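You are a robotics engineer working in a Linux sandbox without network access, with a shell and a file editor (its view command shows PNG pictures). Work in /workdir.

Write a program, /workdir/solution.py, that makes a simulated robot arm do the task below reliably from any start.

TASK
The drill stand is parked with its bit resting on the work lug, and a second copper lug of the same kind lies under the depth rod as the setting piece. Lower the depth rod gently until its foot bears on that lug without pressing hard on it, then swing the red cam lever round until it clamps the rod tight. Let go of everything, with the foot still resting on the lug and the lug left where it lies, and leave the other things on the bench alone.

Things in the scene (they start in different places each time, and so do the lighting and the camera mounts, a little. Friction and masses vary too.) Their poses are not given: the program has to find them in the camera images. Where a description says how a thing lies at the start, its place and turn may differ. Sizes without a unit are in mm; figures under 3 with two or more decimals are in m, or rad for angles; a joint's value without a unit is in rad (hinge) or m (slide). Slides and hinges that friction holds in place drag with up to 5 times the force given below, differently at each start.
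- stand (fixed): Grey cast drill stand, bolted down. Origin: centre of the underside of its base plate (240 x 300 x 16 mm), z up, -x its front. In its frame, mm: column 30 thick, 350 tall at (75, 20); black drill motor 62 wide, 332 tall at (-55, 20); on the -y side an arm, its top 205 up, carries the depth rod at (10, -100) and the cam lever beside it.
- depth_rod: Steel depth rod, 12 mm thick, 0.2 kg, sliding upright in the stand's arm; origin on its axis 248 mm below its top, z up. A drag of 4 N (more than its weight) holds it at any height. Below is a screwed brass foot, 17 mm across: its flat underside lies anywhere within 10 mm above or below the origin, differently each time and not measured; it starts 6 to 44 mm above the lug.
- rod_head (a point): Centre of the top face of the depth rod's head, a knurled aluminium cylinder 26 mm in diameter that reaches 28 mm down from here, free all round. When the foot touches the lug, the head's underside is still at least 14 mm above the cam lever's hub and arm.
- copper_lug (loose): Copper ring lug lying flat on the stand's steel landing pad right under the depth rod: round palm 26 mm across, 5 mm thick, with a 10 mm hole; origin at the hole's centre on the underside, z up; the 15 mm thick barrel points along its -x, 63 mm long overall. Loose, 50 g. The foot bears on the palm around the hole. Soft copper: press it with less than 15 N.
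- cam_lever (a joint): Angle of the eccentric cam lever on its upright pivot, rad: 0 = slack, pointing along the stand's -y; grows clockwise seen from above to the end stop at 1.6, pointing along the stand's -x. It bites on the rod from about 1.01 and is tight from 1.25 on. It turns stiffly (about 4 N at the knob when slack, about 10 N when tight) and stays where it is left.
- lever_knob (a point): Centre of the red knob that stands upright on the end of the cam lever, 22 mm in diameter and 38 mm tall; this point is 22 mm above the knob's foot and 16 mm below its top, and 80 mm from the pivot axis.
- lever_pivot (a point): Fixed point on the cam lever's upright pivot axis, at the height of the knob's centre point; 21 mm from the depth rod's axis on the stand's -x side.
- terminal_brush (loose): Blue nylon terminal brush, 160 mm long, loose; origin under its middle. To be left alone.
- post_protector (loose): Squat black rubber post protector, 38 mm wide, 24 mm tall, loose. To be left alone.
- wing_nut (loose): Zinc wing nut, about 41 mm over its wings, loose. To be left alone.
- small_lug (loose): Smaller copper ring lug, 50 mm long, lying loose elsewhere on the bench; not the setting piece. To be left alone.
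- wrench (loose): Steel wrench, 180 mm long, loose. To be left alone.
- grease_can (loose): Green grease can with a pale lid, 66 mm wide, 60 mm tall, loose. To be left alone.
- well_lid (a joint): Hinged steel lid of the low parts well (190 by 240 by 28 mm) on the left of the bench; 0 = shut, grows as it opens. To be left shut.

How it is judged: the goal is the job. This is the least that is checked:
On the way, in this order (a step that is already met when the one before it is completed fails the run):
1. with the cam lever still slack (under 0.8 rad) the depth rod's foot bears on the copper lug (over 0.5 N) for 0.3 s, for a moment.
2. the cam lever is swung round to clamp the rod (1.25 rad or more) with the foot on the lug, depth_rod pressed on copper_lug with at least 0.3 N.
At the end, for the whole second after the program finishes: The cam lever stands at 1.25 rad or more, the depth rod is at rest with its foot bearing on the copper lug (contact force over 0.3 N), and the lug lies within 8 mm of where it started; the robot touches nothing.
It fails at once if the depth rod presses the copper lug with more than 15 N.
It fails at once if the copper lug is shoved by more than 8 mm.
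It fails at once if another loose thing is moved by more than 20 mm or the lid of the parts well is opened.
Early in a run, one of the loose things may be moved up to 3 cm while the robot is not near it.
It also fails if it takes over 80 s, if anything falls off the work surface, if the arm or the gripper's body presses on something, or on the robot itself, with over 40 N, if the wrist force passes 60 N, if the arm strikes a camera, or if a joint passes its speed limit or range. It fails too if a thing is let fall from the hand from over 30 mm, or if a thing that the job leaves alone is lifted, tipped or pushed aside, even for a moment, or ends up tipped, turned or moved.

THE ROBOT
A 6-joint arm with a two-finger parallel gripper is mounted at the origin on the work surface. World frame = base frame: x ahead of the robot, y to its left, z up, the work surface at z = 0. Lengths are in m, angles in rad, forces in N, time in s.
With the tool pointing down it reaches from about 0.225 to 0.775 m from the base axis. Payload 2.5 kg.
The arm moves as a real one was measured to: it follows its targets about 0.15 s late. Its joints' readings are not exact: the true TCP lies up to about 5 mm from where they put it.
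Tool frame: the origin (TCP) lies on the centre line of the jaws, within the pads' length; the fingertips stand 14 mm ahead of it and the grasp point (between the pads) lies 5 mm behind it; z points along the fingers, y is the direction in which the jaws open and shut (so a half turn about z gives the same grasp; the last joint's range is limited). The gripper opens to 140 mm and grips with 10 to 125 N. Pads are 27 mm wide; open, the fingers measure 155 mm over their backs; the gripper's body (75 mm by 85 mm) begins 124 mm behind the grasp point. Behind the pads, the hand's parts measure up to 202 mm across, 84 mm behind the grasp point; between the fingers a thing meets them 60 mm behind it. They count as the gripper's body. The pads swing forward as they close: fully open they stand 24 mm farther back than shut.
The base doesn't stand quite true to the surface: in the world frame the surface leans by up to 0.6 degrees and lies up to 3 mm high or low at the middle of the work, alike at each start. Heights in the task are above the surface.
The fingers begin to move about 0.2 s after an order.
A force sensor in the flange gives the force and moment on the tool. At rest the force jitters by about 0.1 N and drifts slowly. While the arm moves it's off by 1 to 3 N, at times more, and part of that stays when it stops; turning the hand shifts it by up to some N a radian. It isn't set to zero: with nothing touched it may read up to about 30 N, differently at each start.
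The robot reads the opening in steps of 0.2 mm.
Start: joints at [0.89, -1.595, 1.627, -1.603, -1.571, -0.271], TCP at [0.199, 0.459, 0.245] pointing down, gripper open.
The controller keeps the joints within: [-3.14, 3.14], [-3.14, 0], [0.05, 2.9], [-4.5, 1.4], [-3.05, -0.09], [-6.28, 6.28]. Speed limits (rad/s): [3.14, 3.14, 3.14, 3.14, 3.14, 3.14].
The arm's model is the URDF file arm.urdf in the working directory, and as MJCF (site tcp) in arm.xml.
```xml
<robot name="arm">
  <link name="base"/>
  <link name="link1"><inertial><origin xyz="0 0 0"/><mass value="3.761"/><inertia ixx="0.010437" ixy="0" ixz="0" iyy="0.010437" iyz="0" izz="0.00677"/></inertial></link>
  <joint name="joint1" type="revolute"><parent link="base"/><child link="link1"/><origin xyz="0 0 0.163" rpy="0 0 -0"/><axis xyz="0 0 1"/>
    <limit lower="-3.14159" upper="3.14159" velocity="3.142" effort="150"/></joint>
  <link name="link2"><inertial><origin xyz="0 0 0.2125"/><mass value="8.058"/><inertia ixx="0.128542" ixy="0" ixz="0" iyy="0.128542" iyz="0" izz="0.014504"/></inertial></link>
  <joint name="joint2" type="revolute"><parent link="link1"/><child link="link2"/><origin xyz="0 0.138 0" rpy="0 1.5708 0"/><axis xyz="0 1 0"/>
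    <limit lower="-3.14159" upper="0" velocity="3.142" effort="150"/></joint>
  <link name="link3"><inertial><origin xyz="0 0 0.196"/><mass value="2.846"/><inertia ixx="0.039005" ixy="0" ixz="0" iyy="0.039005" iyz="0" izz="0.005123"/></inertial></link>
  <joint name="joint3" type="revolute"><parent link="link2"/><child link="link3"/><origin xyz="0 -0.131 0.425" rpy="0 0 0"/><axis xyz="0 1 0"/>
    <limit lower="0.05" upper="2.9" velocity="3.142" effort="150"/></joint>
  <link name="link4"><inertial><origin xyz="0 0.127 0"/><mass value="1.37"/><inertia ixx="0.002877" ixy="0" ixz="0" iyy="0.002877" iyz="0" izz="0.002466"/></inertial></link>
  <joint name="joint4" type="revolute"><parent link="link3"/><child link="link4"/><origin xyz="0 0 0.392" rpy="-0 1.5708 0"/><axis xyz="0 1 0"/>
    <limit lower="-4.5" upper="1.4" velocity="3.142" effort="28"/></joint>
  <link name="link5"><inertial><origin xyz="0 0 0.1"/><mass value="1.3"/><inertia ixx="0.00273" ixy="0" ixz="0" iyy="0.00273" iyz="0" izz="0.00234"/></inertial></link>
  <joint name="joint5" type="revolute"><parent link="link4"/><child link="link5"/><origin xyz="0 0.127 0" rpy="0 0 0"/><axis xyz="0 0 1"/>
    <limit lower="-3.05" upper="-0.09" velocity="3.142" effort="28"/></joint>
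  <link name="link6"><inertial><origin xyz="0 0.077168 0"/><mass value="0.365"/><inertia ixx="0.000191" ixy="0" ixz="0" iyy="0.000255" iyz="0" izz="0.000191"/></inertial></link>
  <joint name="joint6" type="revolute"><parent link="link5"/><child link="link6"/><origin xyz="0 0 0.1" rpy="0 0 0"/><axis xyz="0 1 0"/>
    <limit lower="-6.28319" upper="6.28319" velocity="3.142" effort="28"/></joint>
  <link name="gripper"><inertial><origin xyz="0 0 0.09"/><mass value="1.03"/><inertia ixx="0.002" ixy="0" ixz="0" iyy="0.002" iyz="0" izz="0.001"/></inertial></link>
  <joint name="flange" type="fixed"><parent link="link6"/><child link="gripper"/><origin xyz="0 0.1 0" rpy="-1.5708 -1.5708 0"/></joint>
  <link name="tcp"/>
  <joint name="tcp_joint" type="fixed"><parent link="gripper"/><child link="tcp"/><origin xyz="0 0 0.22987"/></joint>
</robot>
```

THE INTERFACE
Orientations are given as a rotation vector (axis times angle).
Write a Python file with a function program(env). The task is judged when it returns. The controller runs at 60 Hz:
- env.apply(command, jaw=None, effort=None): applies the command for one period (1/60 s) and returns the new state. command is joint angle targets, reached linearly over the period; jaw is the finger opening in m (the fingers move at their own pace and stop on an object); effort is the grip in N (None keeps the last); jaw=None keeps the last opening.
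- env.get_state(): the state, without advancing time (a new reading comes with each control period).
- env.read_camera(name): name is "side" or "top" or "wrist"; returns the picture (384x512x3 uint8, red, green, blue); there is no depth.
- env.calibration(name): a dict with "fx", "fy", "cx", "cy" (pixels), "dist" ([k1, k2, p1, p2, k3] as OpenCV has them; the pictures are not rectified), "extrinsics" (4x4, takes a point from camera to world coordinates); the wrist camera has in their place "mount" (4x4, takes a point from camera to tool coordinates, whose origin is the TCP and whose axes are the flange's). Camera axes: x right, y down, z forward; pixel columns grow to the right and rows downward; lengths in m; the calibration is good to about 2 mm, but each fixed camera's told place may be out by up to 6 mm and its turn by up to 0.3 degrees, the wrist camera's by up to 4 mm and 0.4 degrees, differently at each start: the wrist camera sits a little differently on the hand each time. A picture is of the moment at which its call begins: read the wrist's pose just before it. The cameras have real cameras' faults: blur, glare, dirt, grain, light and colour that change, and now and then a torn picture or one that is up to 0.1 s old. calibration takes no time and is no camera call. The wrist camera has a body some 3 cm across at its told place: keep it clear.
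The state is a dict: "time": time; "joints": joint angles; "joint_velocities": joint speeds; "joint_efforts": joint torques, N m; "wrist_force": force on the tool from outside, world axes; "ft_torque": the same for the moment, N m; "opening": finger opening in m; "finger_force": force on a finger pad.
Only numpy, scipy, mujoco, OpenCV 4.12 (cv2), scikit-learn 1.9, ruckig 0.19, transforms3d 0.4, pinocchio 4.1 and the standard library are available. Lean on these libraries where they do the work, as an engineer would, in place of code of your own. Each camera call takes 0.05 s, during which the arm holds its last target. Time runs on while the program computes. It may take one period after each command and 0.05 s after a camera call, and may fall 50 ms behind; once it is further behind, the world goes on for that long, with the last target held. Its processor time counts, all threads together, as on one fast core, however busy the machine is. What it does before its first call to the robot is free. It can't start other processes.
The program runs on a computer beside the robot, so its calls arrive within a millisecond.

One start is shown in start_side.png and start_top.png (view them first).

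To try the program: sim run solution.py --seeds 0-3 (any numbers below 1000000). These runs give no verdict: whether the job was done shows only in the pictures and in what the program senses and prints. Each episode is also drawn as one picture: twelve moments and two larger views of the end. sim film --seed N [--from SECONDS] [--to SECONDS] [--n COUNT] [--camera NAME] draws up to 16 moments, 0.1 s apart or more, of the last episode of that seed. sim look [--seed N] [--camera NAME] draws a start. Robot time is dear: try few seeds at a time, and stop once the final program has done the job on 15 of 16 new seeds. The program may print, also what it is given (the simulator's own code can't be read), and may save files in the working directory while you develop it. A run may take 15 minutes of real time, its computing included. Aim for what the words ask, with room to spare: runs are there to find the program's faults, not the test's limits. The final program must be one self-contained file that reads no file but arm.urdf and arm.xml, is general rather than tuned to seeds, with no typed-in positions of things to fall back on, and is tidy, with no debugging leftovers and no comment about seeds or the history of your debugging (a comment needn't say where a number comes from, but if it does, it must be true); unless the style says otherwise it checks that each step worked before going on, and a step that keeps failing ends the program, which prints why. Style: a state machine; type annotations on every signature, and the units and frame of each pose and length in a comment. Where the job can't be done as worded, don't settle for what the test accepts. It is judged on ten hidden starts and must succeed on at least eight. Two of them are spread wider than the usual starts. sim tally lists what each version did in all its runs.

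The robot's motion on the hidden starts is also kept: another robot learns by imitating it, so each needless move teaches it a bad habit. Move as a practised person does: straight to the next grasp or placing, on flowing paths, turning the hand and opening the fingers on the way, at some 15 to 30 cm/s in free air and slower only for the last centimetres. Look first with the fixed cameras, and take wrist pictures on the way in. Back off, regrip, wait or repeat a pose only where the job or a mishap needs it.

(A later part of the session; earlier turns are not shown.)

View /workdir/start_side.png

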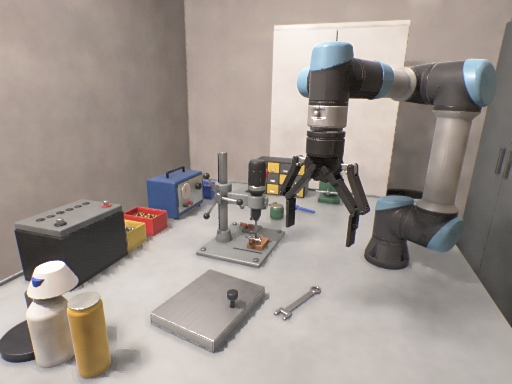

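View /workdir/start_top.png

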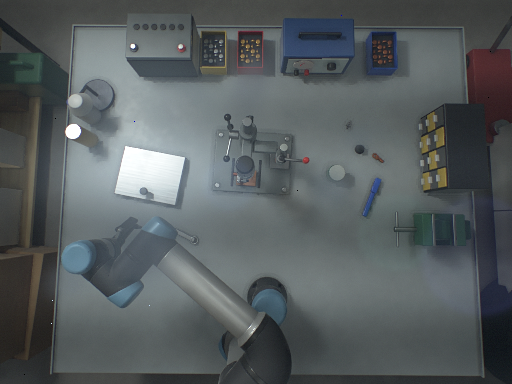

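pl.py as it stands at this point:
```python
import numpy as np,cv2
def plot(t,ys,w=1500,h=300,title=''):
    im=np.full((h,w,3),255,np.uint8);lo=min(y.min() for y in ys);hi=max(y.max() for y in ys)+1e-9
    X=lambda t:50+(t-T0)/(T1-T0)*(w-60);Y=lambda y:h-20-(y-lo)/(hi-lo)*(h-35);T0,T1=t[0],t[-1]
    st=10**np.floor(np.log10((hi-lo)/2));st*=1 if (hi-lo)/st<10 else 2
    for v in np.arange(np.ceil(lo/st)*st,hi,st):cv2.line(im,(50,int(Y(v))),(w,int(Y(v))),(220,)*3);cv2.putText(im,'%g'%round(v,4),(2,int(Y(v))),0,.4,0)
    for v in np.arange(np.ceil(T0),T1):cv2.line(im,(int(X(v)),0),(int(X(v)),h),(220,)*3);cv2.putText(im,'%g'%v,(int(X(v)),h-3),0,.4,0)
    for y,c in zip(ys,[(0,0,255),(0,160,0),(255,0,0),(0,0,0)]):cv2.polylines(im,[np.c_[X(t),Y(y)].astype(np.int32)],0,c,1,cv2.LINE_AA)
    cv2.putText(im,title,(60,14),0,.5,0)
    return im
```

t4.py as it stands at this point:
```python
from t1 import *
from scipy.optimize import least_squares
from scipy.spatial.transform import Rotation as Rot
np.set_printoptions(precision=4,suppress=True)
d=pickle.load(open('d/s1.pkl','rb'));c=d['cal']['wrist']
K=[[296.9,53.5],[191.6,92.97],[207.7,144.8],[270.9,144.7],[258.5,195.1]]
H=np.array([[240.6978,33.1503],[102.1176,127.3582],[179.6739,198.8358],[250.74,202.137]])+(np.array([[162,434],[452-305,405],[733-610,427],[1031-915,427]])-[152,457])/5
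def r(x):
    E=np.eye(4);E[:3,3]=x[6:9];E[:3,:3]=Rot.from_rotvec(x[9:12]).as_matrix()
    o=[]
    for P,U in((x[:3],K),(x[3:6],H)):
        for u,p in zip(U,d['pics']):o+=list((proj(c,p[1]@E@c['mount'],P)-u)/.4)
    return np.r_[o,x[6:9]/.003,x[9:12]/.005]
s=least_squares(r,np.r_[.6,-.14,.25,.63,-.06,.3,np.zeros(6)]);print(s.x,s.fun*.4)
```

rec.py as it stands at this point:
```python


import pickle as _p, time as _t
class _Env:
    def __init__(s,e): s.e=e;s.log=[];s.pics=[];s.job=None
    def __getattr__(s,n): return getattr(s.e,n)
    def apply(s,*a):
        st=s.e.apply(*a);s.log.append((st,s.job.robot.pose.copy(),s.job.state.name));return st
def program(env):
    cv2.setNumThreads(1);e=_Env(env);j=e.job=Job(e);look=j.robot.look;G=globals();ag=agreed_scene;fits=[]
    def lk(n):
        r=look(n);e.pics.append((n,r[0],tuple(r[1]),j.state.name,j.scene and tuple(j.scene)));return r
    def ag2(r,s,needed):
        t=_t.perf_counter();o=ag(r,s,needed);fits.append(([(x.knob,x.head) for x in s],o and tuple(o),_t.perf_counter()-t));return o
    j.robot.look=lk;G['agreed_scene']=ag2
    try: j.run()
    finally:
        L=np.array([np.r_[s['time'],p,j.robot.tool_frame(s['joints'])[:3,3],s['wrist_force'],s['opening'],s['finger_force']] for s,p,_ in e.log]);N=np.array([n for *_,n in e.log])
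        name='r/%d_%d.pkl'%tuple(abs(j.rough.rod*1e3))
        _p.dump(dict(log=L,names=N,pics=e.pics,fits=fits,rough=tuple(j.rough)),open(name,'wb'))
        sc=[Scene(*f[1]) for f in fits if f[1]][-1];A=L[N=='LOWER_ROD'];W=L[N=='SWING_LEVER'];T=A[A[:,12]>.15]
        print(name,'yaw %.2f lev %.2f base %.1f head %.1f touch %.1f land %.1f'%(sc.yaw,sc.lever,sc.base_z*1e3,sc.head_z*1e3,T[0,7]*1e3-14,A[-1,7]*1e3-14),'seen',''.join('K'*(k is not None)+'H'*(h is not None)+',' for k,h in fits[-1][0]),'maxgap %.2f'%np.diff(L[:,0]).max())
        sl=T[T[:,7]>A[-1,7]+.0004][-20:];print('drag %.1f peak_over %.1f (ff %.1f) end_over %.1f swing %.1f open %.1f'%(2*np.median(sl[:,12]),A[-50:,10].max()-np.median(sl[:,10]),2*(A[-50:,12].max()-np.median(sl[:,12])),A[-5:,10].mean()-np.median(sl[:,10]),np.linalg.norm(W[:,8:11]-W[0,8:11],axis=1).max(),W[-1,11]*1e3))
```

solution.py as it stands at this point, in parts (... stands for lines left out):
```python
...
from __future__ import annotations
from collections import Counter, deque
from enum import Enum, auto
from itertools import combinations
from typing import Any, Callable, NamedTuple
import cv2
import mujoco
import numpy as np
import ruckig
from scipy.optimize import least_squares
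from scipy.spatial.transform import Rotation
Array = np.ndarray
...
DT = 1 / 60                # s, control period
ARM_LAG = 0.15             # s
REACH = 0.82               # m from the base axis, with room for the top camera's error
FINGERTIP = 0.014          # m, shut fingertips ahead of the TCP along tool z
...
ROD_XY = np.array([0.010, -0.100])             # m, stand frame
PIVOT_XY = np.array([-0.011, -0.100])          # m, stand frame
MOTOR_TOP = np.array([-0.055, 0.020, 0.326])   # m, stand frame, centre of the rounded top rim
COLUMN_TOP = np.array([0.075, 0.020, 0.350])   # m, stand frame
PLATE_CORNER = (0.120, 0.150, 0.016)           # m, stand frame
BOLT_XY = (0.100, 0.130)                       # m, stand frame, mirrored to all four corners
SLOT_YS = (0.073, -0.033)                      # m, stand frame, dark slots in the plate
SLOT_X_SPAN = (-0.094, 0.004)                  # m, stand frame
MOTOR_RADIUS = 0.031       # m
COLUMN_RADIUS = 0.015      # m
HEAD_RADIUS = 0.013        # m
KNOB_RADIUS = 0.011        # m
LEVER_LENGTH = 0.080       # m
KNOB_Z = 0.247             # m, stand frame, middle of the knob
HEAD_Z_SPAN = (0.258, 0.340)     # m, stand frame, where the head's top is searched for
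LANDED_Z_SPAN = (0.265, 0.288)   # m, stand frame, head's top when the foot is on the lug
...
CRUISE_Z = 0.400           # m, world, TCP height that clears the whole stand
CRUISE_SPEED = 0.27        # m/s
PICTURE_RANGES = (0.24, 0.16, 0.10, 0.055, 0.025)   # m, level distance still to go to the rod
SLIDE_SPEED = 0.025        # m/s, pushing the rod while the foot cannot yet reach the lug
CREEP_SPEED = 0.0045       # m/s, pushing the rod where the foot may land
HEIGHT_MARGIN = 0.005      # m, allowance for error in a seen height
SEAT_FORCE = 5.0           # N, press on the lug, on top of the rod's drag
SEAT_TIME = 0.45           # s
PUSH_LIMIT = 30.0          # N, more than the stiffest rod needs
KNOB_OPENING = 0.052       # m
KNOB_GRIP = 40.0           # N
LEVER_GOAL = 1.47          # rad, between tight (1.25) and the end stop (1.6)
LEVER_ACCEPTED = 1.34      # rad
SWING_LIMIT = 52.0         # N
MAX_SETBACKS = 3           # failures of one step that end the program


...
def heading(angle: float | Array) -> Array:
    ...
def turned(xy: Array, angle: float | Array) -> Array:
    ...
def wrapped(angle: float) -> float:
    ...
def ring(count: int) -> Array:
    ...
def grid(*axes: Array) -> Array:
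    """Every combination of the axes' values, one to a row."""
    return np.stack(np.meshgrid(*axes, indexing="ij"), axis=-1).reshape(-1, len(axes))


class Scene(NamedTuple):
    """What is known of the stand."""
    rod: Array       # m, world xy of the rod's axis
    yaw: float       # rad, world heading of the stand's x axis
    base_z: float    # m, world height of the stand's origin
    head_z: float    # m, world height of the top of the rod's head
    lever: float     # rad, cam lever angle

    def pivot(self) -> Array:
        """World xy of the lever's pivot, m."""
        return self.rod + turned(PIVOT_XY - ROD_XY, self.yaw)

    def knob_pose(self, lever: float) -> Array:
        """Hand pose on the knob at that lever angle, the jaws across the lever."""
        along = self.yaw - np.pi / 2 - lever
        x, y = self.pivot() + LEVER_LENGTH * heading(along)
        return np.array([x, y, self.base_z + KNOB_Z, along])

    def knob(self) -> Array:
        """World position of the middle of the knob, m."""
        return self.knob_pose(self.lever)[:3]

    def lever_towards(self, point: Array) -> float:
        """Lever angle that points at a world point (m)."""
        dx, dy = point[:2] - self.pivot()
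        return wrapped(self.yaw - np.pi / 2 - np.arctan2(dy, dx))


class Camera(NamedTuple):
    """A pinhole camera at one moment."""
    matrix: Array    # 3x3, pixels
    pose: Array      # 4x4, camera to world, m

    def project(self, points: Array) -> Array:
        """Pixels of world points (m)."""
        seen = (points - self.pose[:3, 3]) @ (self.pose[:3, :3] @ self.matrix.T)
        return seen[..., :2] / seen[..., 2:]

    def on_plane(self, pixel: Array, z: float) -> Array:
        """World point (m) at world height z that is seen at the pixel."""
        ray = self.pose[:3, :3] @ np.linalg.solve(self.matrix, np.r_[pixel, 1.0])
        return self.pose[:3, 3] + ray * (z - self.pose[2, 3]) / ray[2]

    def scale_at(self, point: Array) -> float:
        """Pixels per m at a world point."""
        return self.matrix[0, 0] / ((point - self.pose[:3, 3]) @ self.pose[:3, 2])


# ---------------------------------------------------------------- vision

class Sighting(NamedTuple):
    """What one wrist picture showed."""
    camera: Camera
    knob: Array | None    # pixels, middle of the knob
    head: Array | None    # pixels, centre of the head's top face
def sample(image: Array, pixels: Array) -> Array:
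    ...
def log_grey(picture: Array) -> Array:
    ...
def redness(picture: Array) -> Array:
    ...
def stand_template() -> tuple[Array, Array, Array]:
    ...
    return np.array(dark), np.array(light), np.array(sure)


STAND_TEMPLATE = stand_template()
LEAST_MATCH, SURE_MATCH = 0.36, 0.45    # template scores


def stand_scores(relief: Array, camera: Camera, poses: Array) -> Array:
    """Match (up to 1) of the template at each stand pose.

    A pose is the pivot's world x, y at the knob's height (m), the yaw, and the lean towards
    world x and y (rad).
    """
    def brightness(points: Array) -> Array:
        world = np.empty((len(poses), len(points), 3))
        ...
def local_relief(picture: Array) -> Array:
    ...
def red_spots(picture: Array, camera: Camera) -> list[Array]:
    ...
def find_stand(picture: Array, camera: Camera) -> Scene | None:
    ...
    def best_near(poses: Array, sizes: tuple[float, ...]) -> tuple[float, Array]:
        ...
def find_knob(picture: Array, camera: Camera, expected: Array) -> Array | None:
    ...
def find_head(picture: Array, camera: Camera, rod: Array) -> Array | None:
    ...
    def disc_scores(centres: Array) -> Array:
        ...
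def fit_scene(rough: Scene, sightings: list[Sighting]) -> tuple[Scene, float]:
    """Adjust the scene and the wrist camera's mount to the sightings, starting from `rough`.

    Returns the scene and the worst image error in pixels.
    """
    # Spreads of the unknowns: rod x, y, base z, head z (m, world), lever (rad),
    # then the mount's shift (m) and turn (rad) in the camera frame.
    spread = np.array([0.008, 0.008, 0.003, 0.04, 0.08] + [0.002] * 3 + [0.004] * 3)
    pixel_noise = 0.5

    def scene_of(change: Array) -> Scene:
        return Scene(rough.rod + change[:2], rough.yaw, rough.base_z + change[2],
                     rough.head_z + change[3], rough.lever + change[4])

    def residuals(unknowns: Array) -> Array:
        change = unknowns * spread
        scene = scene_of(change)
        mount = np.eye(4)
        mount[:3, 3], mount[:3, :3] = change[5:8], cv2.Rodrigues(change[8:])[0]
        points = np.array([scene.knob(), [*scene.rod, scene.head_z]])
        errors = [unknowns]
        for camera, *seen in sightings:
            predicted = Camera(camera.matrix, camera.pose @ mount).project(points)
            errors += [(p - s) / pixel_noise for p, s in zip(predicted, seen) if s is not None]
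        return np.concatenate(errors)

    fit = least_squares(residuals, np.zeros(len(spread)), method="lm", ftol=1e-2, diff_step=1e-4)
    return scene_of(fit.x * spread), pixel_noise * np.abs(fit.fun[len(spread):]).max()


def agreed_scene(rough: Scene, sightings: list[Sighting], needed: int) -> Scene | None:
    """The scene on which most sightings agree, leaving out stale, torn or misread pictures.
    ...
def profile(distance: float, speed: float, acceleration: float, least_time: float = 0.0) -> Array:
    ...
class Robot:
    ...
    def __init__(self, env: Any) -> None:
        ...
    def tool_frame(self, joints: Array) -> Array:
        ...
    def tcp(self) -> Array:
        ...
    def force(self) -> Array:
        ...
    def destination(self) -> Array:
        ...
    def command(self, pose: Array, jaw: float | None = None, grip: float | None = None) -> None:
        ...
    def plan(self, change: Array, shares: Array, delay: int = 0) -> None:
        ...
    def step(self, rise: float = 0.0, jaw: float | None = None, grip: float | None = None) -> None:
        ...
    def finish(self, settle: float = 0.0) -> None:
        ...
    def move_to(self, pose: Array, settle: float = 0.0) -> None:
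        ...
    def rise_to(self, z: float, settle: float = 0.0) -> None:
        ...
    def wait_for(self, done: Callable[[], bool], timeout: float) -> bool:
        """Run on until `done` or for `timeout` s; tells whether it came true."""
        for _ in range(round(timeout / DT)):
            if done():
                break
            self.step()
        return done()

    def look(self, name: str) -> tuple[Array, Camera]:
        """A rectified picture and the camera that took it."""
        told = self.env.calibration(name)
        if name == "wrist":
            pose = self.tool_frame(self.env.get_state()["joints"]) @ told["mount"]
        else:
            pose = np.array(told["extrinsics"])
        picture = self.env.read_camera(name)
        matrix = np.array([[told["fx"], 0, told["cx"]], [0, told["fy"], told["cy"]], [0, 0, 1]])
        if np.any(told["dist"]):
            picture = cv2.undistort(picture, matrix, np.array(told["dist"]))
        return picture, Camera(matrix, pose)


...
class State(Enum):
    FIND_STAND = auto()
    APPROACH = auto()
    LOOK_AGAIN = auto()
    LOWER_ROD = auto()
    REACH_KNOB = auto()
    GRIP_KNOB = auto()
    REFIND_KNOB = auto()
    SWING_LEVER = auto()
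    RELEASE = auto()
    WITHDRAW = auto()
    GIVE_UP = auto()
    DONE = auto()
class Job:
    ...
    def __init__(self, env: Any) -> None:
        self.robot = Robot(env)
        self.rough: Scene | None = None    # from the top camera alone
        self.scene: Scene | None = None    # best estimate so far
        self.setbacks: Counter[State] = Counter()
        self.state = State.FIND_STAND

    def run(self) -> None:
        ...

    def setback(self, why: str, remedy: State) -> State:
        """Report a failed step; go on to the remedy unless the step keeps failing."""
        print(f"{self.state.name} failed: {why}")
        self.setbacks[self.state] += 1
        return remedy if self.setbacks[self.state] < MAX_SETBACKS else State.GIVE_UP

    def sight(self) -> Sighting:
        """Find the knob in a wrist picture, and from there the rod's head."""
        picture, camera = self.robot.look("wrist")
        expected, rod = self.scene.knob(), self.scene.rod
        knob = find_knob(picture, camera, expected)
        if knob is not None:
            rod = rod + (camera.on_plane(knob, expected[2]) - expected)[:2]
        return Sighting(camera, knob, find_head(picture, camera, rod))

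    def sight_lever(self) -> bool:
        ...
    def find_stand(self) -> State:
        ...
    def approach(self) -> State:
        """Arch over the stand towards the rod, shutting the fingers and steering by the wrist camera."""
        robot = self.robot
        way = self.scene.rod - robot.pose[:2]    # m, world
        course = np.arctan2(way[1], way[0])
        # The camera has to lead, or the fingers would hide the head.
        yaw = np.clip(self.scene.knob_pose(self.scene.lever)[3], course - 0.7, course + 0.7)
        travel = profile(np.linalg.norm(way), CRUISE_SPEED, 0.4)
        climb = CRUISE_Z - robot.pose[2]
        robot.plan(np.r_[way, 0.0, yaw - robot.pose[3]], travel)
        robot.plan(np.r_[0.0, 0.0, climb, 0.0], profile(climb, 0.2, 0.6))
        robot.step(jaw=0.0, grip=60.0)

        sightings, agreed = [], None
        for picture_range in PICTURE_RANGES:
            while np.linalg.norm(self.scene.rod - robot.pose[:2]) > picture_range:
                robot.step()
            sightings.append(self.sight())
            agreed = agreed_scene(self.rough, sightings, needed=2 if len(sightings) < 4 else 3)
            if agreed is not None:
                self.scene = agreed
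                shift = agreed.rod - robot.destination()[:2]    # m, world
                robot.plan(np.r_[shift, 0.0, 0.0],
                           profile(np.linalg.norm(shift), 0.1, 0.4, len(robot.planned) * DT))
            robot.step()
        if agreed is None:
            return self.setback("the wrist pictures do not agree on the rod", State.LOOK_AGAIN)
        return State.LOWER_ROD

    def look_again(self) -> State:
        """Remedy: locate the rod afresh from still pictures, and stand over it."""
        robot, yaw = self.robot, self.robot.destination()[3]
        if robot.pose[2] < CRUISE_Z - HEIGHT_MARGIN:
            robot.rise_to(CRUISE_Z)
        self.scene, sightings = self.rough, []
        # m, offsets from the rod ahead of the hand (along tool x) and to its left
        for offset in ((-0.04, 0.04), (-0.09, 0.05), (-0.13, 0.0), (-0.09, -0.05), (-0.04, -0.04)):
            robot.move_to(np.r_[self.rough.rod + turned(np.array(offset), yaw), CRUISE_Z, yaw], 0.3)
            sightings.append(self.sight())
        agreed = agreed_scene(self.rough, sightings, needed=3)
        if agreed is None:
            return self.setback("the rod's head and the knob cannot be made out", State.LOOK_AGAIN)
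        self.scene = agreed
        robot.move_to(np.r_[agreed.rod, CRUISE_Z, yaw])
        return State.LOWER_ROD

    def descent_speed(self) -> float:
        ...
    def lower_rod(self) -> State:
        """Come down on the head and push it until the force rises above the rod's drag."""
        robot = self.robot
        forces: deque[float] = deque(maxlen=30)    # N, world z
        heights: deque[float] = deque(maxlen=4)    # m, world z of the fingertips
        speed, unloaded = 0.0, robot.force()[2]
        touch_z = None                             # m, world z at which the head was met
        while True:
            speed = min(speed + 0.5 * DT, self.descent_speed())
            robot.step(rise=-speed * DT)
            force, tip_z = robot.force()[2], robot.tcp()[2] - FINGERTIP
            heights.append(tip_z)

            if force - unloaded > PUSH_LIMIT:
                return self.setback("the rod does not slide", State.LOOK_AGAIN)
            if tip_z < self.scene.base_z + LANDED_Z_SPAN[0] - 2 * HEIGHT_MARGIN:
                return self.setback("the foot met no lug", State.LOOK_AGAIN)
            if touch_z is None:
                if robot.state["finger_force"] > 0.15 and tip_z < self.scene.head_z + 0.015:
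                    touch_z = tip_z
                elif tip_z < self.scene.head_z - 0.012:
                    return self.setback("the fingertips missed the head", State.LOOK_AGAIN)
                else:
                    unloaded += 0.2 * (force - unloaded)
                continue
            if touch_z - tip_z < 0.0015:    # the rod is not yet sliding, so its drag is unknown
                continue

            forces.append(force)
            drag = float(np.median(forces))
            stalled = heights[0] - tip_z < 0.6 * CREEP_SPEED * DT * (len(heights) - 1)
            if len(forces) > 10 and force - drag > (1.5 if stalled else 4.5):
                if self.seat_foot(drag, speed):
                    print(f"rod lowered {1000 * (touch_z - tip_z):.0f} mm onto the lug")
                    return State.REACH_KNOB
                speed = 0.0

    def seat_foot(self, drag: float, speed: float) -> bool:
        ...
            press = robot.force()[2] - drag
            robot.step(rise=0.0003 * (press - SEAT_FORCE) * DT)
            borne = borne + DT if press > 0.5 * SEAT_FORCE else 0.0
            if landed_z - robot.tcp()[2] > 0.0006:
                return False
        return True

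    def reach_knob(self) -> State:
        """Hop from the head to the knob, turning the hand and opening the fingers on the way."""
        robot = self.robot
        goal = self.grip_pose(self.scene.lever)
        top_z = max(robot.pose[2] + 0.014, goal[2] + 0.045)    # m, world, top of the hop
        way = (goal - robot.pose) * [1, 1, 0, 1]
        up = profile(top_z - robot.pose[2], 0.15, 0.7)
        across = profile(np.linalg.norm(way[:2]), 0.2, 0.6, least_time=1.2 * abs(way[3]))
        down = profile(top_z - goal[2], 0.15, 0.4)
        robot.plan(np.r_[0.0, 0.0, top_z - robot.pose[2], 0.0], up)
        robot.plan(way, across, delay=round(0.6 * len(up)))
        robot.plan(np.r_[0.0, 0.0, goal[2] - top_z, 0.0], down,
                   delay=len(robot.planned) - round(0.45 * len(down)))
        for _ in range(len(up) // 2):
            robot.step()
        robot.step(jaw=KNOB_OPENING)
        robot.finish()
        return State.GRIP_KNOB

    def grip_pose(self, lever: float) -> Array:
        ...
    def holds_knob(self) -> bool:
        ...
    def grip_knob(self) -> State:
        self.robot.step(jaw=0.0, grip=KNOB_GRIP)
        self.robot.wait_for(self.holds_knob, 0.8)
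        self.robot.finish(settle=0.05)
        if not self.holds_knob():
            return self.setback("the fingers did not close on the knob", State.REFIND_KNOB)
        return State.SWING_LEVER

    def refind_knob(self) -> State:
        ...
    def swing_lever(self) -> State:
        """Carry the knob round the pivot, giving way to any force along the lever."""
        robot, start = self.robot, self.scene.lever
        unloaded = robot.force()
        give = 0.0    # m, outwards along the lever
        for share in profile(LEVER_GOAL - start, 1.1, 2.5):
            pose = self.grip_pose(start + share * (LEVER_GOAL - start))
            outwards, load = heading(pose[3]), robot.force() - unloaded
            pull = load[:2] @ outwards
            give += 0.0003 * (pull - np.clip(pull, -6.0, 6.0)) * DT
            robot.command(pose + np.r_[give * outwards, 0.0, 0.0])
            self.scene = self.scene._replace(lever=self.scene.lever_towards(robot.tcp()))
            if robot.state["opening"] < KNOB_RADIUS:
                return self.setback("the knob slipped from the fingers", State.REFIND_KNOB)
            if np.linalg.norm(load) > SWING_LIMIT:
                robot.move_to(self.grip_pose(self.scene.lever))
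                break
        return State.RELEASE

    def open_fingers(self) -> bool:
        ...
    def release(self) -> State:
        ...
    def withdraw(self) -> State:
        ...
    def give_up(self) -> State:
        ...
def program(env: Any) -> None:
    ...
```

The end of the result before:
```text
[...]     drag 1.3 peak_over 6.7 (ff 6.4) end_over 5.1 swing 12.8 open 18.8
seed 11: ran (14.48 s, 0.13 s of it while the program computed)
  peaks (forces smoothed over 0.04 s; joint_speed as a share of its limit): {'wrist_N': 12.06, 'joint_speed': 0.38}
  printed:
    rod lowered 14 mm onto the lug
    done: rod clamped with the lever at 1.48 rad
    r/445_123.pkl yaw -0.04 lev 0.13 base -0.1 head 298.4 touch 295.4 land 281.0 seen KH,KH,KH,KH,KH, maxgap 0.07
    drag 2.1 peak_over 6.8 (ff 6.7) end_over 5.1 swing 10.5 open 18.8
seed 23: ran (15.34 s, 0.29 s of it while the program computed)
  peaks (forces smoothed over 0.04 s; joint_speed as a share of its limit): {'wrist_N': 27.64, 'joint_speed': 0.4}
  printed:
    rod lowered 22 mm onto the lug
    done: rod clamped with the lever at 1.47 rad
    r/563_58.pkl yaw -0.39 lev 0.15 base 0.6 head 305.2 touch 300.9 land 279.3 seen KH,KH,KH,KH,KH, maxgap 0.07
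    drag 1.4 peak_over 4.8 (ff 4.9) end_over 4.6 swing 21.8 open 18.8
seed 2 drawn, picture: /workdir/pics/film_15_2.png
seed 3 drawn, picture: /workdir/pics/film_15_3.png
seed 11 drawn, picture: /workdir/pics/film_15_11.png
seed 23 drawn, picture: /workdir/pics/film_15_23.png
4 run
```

```bash
cd /workdir; cat > v.py <<'E'
import pickle,sys,solution as S;from pl import *
rows=[];pl=[]
for f in sys.argv[1:]:
    d=pickle.load(open(f,'rb'));sc=[S.Scene(*x[1]) for x in d['fits'] if x[1]];sc=sc[-1] if sc else S.Scene(*d['rough']);r=[]
    print(f,[round(x[2],3) for x in d['fits']],[x[1] and np.round(np.r_[x[1][0],x[1][2:4]]*1e3,1).tolist() for x in d['fits']])
    seen=d['fits'][4][0]
    for i,(n,im,cam,st,s) in enumerate(d['pics'][1:6]+d['pics'][-1:]):
        cam=S.Camera(*cam);c=cam.project((sc.knob()+[*sc.rod,sc.head_z])/2) if i<5 else np.array([246,220.]);c=np.round(c)
        x=cv2.resize(cv2.getRectSubPix(im[...,::-1].copy(),(101,101),tuple(c)),None,fx=3,fy=3,interpolation=cv2.INTER_CUBIC)
        if i<5:
            for u in seen[i]:
                if u is not None:cv2.circle(x,tuple(np.round((u-c)*3+151).astype(int)),2,(0,255,0),-1)
        r.append(x)
    rows.append(np.hstack(r));L=d['log'];L=L[d['names']!='APPROACH'];F=L[:,8:11]-L[50,8:11]
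    o=S.heading(L[:,4]);pl.append(plot(L[:,0],[(F[:,:2]*o).sum(1),F[:,1]*o[:,0]-F[:,0]*o[:,1],F[:,2],(L[:,7]-.25)*100],h=260,title=f+' red radial, green tang, blue z'))
cv2.imwrite('m.png',np.vstack(rows));cv2.imwrite('m2.png',np.vstack(pl))
E
python v.py r/*
```

View /workdir/m.png

View /workdir/m2.png

```text
r/445_123.pkl [0.0, 0.003, 0.01, 0.021, 0.018] [None, [446.8, -128.0, -3.5, 296.2], [448.0, -123.3, 0.9, 300.1], [449.0, -124.0, 0.4, 299.4], [450.2, -124.5, -0.1, 298.4]]
r/486_9.pkl [0.0, 0.004, 0.004, 0.004, 0.023] [None, [486.6, -3.3, -1.4, 304.1], [485.6, -1.6, -0.0, 305.9], [485.7, -2.1, 0.1, 306.0], [485.7, -2.1, 0.1, 306.0]]
r/530_129.pkl [0.0, 0.004, 0.004, 0.004, 0.005] [None, [519.7, -128.8, -2.1, 317.3], [521.2, -130.0, -2.4, 315.7], [522.7, -130.5, -2.7, 314.2], [523.9, -130.5, -2.9, 313.0]]
r/563_58.pkl [0.0, 0.003, 0.003, 0.003, 0.004] [None, [563.5, -55.4, 0.5, 305.7], [565.4, -57.0, -0.2, 303.8], [565.7, -55.7, 0.4, 305.1], [566.5, -55.0, 0.6, 305.2]]
```

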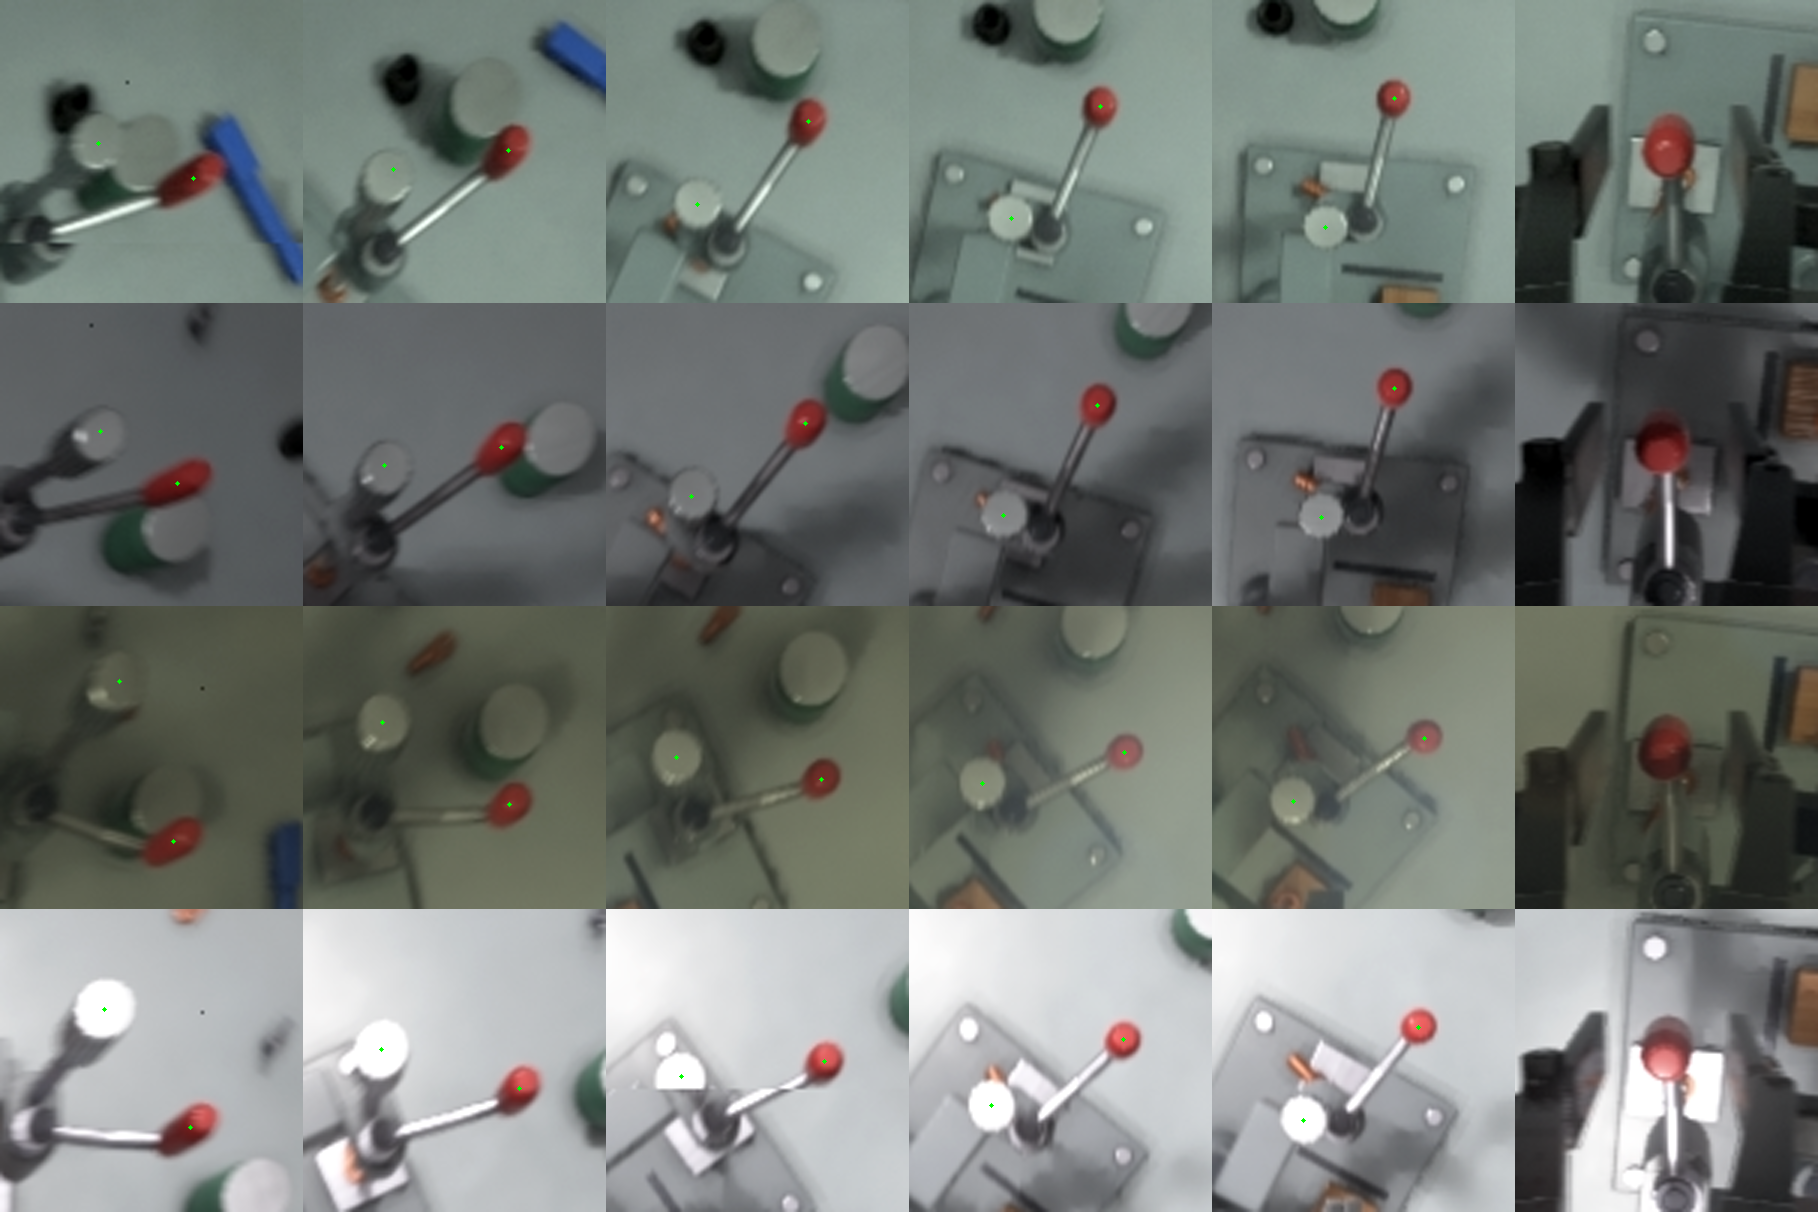

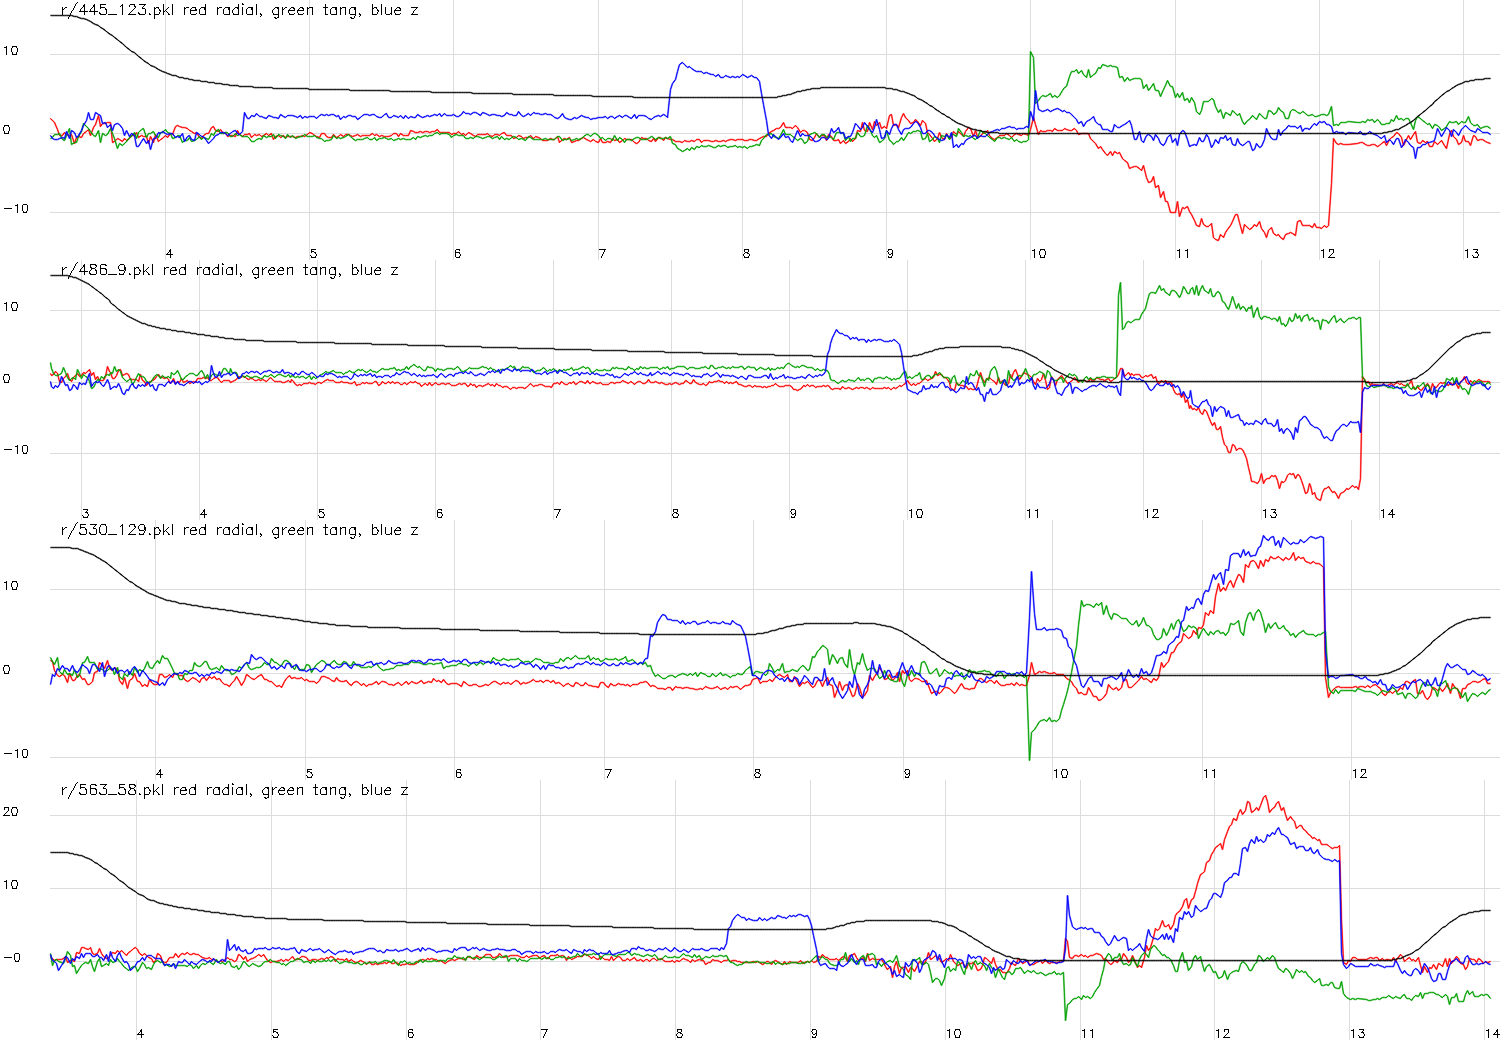

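```bash
cd /workdir; cat > t8.py <<'E'
import pickle,glob,solution as S,numpy as np,cv2
np.set_printoptions(precision=1,suppress=True)
M=pickle.load(open('d/s1.pkl','rb'))['cal']['wrist']['mount']
for f in sorted(glob.glob('r/*')):
    d=pickle.load(open(f,'rb'));L=d['log'];A=L[d['names']=='LOWER_ROD'];i=np.argmax(A[:,12]>0);print(f,'touch',A[i,7]*1e3-14,A[i-2:i+6,12],L[d['names']=='APPROACH',12].max())
    for lag in (0,.01,.02,.03):
        ss=[]
        for (n,im,(K,C),*_),(k,h) in zip(d['pics'][1:6],d['fits'][4][0]):
            T=C@np.linalg.inv(M);i=np.linalg.norm(L[:,5:8]-T[:3,3],axis=1).argmin();v=(L[i,5:8]-L[i-1,5:8])*60
            w=(L[i,4]-L[0,4])/np.linalg.norm(L[i,1:3]-L[0,1:3])*np.linalg.norm(v)
            T[:3,3]-=v*lag;T[:3,:3]=cv2.Rodrigues(np.array([0,0,-w*lag]))[0]@T[:3,:3]
            ss.append(S.Sighting(S.Camera(K,T@M),k,h))
        r=S.Scene(*d['rough']);s=S.agreed_scene(r,ss,3);print(lag,np.r_[s.rod,s.base_z,s.head_z,s.knob()[:2]]*1e3,np.array([S.fit_scene(r,ss[:j]+ss[j+1:])[1] for j in range(6)]))
E
python t8.py
```

```text
r/445_123.pkl touch 295.6530418857324 [0.  0.  0.  1.4 0.9 1.  1.1 1.1] 0.0
0 [ 450.2 -124.5   -0.1  298.4  415.2 -202.4] [1.2 0.4 1.9 2.  2.  2. ]
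0.01 [ 449.9 -120.3   -0.7  297.2  415.4 -198.3] [1.4 0.5 1.7 1.9 1.9 1.9]
0.02 [ 449.6 -116.1   -1.3  296.1  415.5 -194.2] [1.7 0.9 1.5 1.7 1.8 1.8]
0.03 [ 449.3 -111.9   -2.   295.   415.7 -190.1] [1.9 1.2 1.3 1.8 1.7 1.7]
r/486_9.pkl touch 300.3806005521622 [0.  0.  0.9 0.3 0.2 0.6 1.  0.7] 0.0
0 [485.7  -2.1   0.1 306.  463.9 -84.9] [1.5 1.8 1.7 1.9 0.8 1.8]
0.01 [485.2   2.4  -0.5 304.9 464.  -80.4] [1.6 2.  1.9 2.2 0.8 2. ]
0.02 [484.7   6.9  -1.1 303.8 464.2 -75.9] [1.8 2.2 2.1 2.4 0.9 2.3]
0.03 [484.1  11.4  -1.7 302.7 464.2 -71.4] [2.  2.4 2.2 2.7 1.  2.5]
r/530_129.pkl touch 307.853920957644 [0.  0.  0.  0.1 0.5 1.  0.7 0.5] 0.0
0 [ 523.9 -130.5   -2.9  313.   445.4 -167.6] [0.5 0.7 0.8 0.7 0.7 0.8]
0.01 [ 523.1 -126.6   -3.2  311.8  444.8 -163.9] [0.2 0.6 0.7 0.7 0.6 0.7]
0.02 [ 522.3 -122.7   -3.5  310.6  444.2 -160.3] [0.2 0.5 0.7 0.7 0.6 0.7]
0.03 [ 521.5 -118.9   -3.8  309.4  443.6 -156.6] [0.4 0.6 0.6 0.6 0.5 0.7]
r/563_58.pkl touch 300.8938426066519 [0.  0.  1.7 0.2 0.6 1.1 0.5 0.8] 0.0
0 [ 566.5  -55.     0.6  305.2  506.  -115.8] [1.1 1.2 0.5 1.1 1.  1.2]
0.01 [ 565.3  -51.1    0.2  303.9  505.  -112. ] [1.  1.  0.2 0.9 0.9 1.1]
0.02 [ 564.   -47.2   -0.3  302.6  504.  -108.3] [0.9 0.8 0.3 0.7 0.9 0.9]
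0.03 [ 562.7  -43.3   -0.7  301.4  503.  -104.5] [0.8 0.8 0.5 0.6 0.8 0.7]
```

```bash
cd /workdir; cat > ed.py <<'E'
s=open('solution.py').read()
def R(a,b):
    global s
    assert s.count(a)==1,(a,s.count(a));s=s.replace(a,b)
R('''    camera: Camera
    knob: Array | None ''','''    camera: Camera
    drift: Array          # 4x4, change of the camera's pose per s
    knob: Array | None ''')
R('''    lever: float     # rad, cam lever angle
''','''    lever: float     # rad, cam lever angle
    head_felt: bool = False    # whether head_z was measured by touch
''')
R('''    # then the mount's shift (m) and turn (rad) in the camera frame.
    spread = np.array([0.008, 0.008, 0.003, 0.04, 0.08] + [0.002] * 3 + [0.004] * 3)
''','''    # the mount's shift (m) and turn (rad) in the camera frame, and the pictures' age (s).
    spread = np.array([0.008, 0.008, 0.003, 0.001 if rough.head_felt else 0.04, 0.08]
                      + [0.002] * 3 + [0.004] * 3 + [0.006])
''')
R("change[8:])[0]","change[8:11])[0]")
R('''for camera, *seen in sightings:
            predicted = Camera(camera.matrix, camera.pose @ mount).project(points)''','''for camera, drift, *seen in sightings:
            pose = (camera.pose - change[11] * drift) @ mount
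            predicted = Camera(camera.matrix, pose).project(points)''')
R("ftol=1e-2, diff_step=1e-4","ftol=1e-2")
R('''    def look(self''','''    def wrist_pose(self, age: float = 0.0) -> Array:
        """4x4 wrist-camera-to-world transform (m) as it was a short time `age` (s) ago."""
        state = self.env.get_state()
        joints = np.array(state["joints"]) - age * np.array(state["joint_velocities"])
        return self.tool_frame(joints) @ self.env.calibration("wrist")["mount"]

    def look(self''')
R('''        if name == "wrist":
            pose = self.tool_frame(self.env.get_state()["joints"]) @ told["mount"]
        else:
            pose = np.array(told["extrinsics"])
''','''        pose = self.wrist_pose() if name == "wrist" else np.array(told["extrinsics"])
''')
R('''    def sight(self) -> Sighting:
        """Find the knob in a wrist picture, and from there the rod's head."""
''','''    def sight(self, head_in_view: bool = True) -> Sighting:
        """Find the knob in a wrist picture, and from there the rod's head."""
        drift = (self.robot.wrist_pose() - self.robot.wrist_pose(DT)) / DT
''')
R("Sighting(camera, knob, find_head(picture, camera, rod))","Sighting(camera, drift, knob, find_head(picture, camera, rod) if head_in_view else None)")
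R("        self.setbacks: Counter","        self.sightings: list[Sighting] = []\n        self.setbacks: Counter")
R("sightings, agreed = [], None","agreed = None")
R('''            sightings.append(self.sight())
            agreed = agreed_scene(self.rough, sightings, needed=2 if len(sightings) < 4 else 3)''','''            self.sightings.append(self.sight())
            needed = 3 if picture_range == PICTURE_RANGES[-1] else 2
            agreed = agreed_scene(self.rough, self.sightings, needed)''')
R("self.scene, sightings = self.rough, []","self.scene, self.sightings = self.rough, []")
R('''            sightings.append(self.sight())
        agreed = agreed_scene(self.rough, sightings, needed=3)''','''            self.sightings.append(self.sight())
        agreed = agreed_scene(self.rough, self.sightings, needed=3)''')
R('["finger_force"] > 0.15 and','["finger_force"] > 0.05 and')
R('''onto the lug")
''','''onto the lug")
                    self.sharpen_scene(touch_z)
''')
R('''    def reach_knob(self''','''    def sharpen_scene(self, touch_z: float) -> None:
        """Refit with a still picture of the knob and the world height (m) where the head was felt."""
        self.sightings.append(self.sight(head_in_view=False))
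        felt = self.rough._replace(head_z=touch_z, head_felt=True)
        self.scene = agreed_scene(felt, self.sightings, needed=3) or self.scene

    def reach_knob(self''')
R("KNOB_GRIP = 40.0","KNOB_GRIP = 30.0")
R("        self.state = State.FIND_STAND\n","        self.unloaded = np.zeros(3)        # N, world, wrist reading just before the knob is gripped\n        self.state = State.FIND_STAND\n")
R("        self.robot.step(jaw=0.0, grip=KNOB_GRIP)\n","        self.robot.step(jaw=0.0, grip=KNOB_GRIP)\n        self.robot.finish(settle=ARM_LAG)    # the arm comes to rest before the fingers start\n        self.unloaded = self.robot.force()\n")
a=s.index('        """Carry the knob');b=s.index("            self.scene = self.scene._replace(lever=self.scene.lever_towards(robot.tcp()))")
s=s[:a]+'''        """Carry the knob round the pivot, giving way to forces that do not turn the lever."""
        robot, start = self.robot, self.scene.lever
        give = np.zeros(2)    # m, outwards along the lever and upwards
        for share in profile(LEVER_GOAL - start, 1.0, 2.5):
            pose = self.grip_pose(start + share * (LEVER_GOAL - start))
            axes = np.array([[*heading(pose[3]), 0.0], [0.0, 0.0, 1.0]])
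            load = robot.force() - self.unloaded
            strain = axes @ load
            give += 0.0005 * (strain - np.clip(strain, -2.0, 2.0)) * DT
            robot.command(pose + np.r_[give @ axes, 0.0])
'''+s[b:]
open('solution.py','w').write(s)
E
python ed.py
sed -i "s/sc=\[Scene(\*f\[1\]) for f in fits if f\[1\]\]\[-1\];/sc=[Scene(*f[1]) for f in fits[:-1] if f[1]][-1];print('refit',fits[-1][1] and np.round((Scene(*fits[-1][1]).knob()-sc.knob())*1e3,1),end=' ');/; s/W\[:,8:11\]-W\[0,8:11\]/W[:,8:11]-j.unloaded/" rec.py
cat > t9.py <<'E'
from t4 import *
x=s.x;E=np.eye(4);E[:3,3]=x[6:9];E[:3,:3]=Rot.from_rotvec(x[9:12]).as_matrix();o=[]
for i in (0,1,5,6):
    n,T,im=d['pics'][i];C=T@E@c['mount'];U=np.array([proj(c,C,np.array([.6455,-.0655,z])) for z in (.02,.03,.04)]);ce=np.round(U[1])
    m=cv2.resize(cv2.getRectSubPix((255*(im[...,::-1]/255)**.6).astype(np.uint8),(41,41),tuple(ce)),None,fx=11,fy=11,interpolation=cv2.INTER_CUBIC)
    for u,k in zip(U,[(255,0,0),(0,255,0),(0,255,255)]):cv2.circle(m,tuple(np.round((u-ce)*11+225).astype(int)),3,k,-1)
    o.append(m)
cv2.imwrite('m.png',np.hstack(o))
E
python t9.py >/dev/null; rm r/*; cat solution.py rec.py > dev.py; sim run dev.py --seeds 2,23,14,35,40,47 | grep -v -e drawn -e printed
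```

View /workdir/m.png

```text
seed 2: ran (14.24 s, 0.07 s of it while the program computed)
  peaks (forces smoothed over 0.04 s; joint_speed as a share of its limit): {'wrist_N': 11.31, 'joint_speed': 0.37}
    rod lowered 26 mm onto the lug
    done: rod clamped with the lever at 1.45 rad
    refit [ 1.   0.6 -2. ] r/530_129.pkl yaw -0.68 lev 0.21 base -3.1 head 311.7 touch 308.0 land 282.1 seen KH,KH,KH,KH,KH,K, maxgap 0.07
    drag 1.2 peak_over 5.7 (ff 5.4) end_over 4.9 swing 13.4 open 19.8
seed 23: ran (15.36 s, 0.29 s of it while the program computed)
  peaks (forces smoothed over 0.04 s; joint_speed as a share of its limit): {'wrist_N': 6.6, 'joint_speed': 0.37}
    rod lowered 22 mm onto the lug
    done: rod clamped with the lever at 1.46 rad
    refit [ 0.7 -0.  -1.9] r/563_58.pkl yaw -0.39 lev 0.15 base 0.3 head 304.1 touch 300.9 land 279.3 seen KH,KH,KH,KH,KH,K, maxgap 0.07
    drag 1.4 peak_over 5.5 (ff 5.4) end_over 4.8 swing 5.9 open 19.7
seed 14: ran (14.73 s)
  peaks (forces smoothed over 0.04 s; joint_speed as a share of its limit): {'wrist_N': 11.47, 'joint_speed': 0.35}
    rod lowered 24 mm onto the lug
    done: rod clamped with the lever at 1.44 rad
    refit [ 0.2  1.  -0.9] r/688_79.pkl yaw -0.18 lev 0.28 base -0.6 head 308.6 touch 305.9 land 282.0 seen K,KH,KH,KH,KH,K, maxgap 0.07
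    drag 1.9 peak_over 4.5 (ff 4.4) end_over 4.3 swing 13.4 open 19.7
seed 35: ran (12.95 s)
  peaks (forces smoothed over 0.04 s; joint_speed as a share of its limit): {'wrist_N': 15.4, 'joint_speed': 0.33}
    rod lowered 11 mm onto the lug
    done: rod clamped with the lever at 1.45 rad
    refit [ 0.8  0.1 -0.9] r/626_123.pkl yaw 0.36 lev 0.30 base -1.5 head 300.2 touch 298.8 land 287.8 seen KH,KH,KH,KH,KH,K, maxgap 0.07
    drag 1.8 peak_over 4.6 (ff 4.8) end_over 4.4 swing 17.9 open 19.7
seed 40: ran (13.27 s)
  peaks (forces smoothed over 0.04 s; joint_speed as a share of its limit): {'wrist_N': 11.14, 'joint_speed': 0.37}
    rod lowered 18 mm onto the lug
    done: rod clamped with the lever at 1.41 rad
    refit [-0.1 -0.6  0.5] r/559_72.pkl yaw -0.76 lev 0.03 base -3.8 head 300.8 touch 302.3 land 284.4 seen KH,KH,KH,KH,KH,K, maxgap 0.07
    drag 1.5 peak_over 5.2 (ff 5.2) end_over 4.8 swing 12.7 open 19.7
seed 47: ran (15.12 s)
  peaks (forces smoothed over 0.04 s; joint_speed as a share of its limit): {'wrist_N': 9.19, 'joint_speed': 0.37}
    rod lowered 31 mm onto the lug
    done: rod clamped with the lever at 1.45 rad
    refit [ 0.5 -0.3 -1.1] r/503_89.pkl yaw -0.11 lev 0.31 base -2.4 head 306.8 touch 305.2 land 274.1 seen KH,KH,KH,KH,KH,K, maxgap 0.07
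    drag 1.1 peak_over 5.6 (ff 5.7) end_over 4.9 swing 9.8 open 19.8
6 run
```

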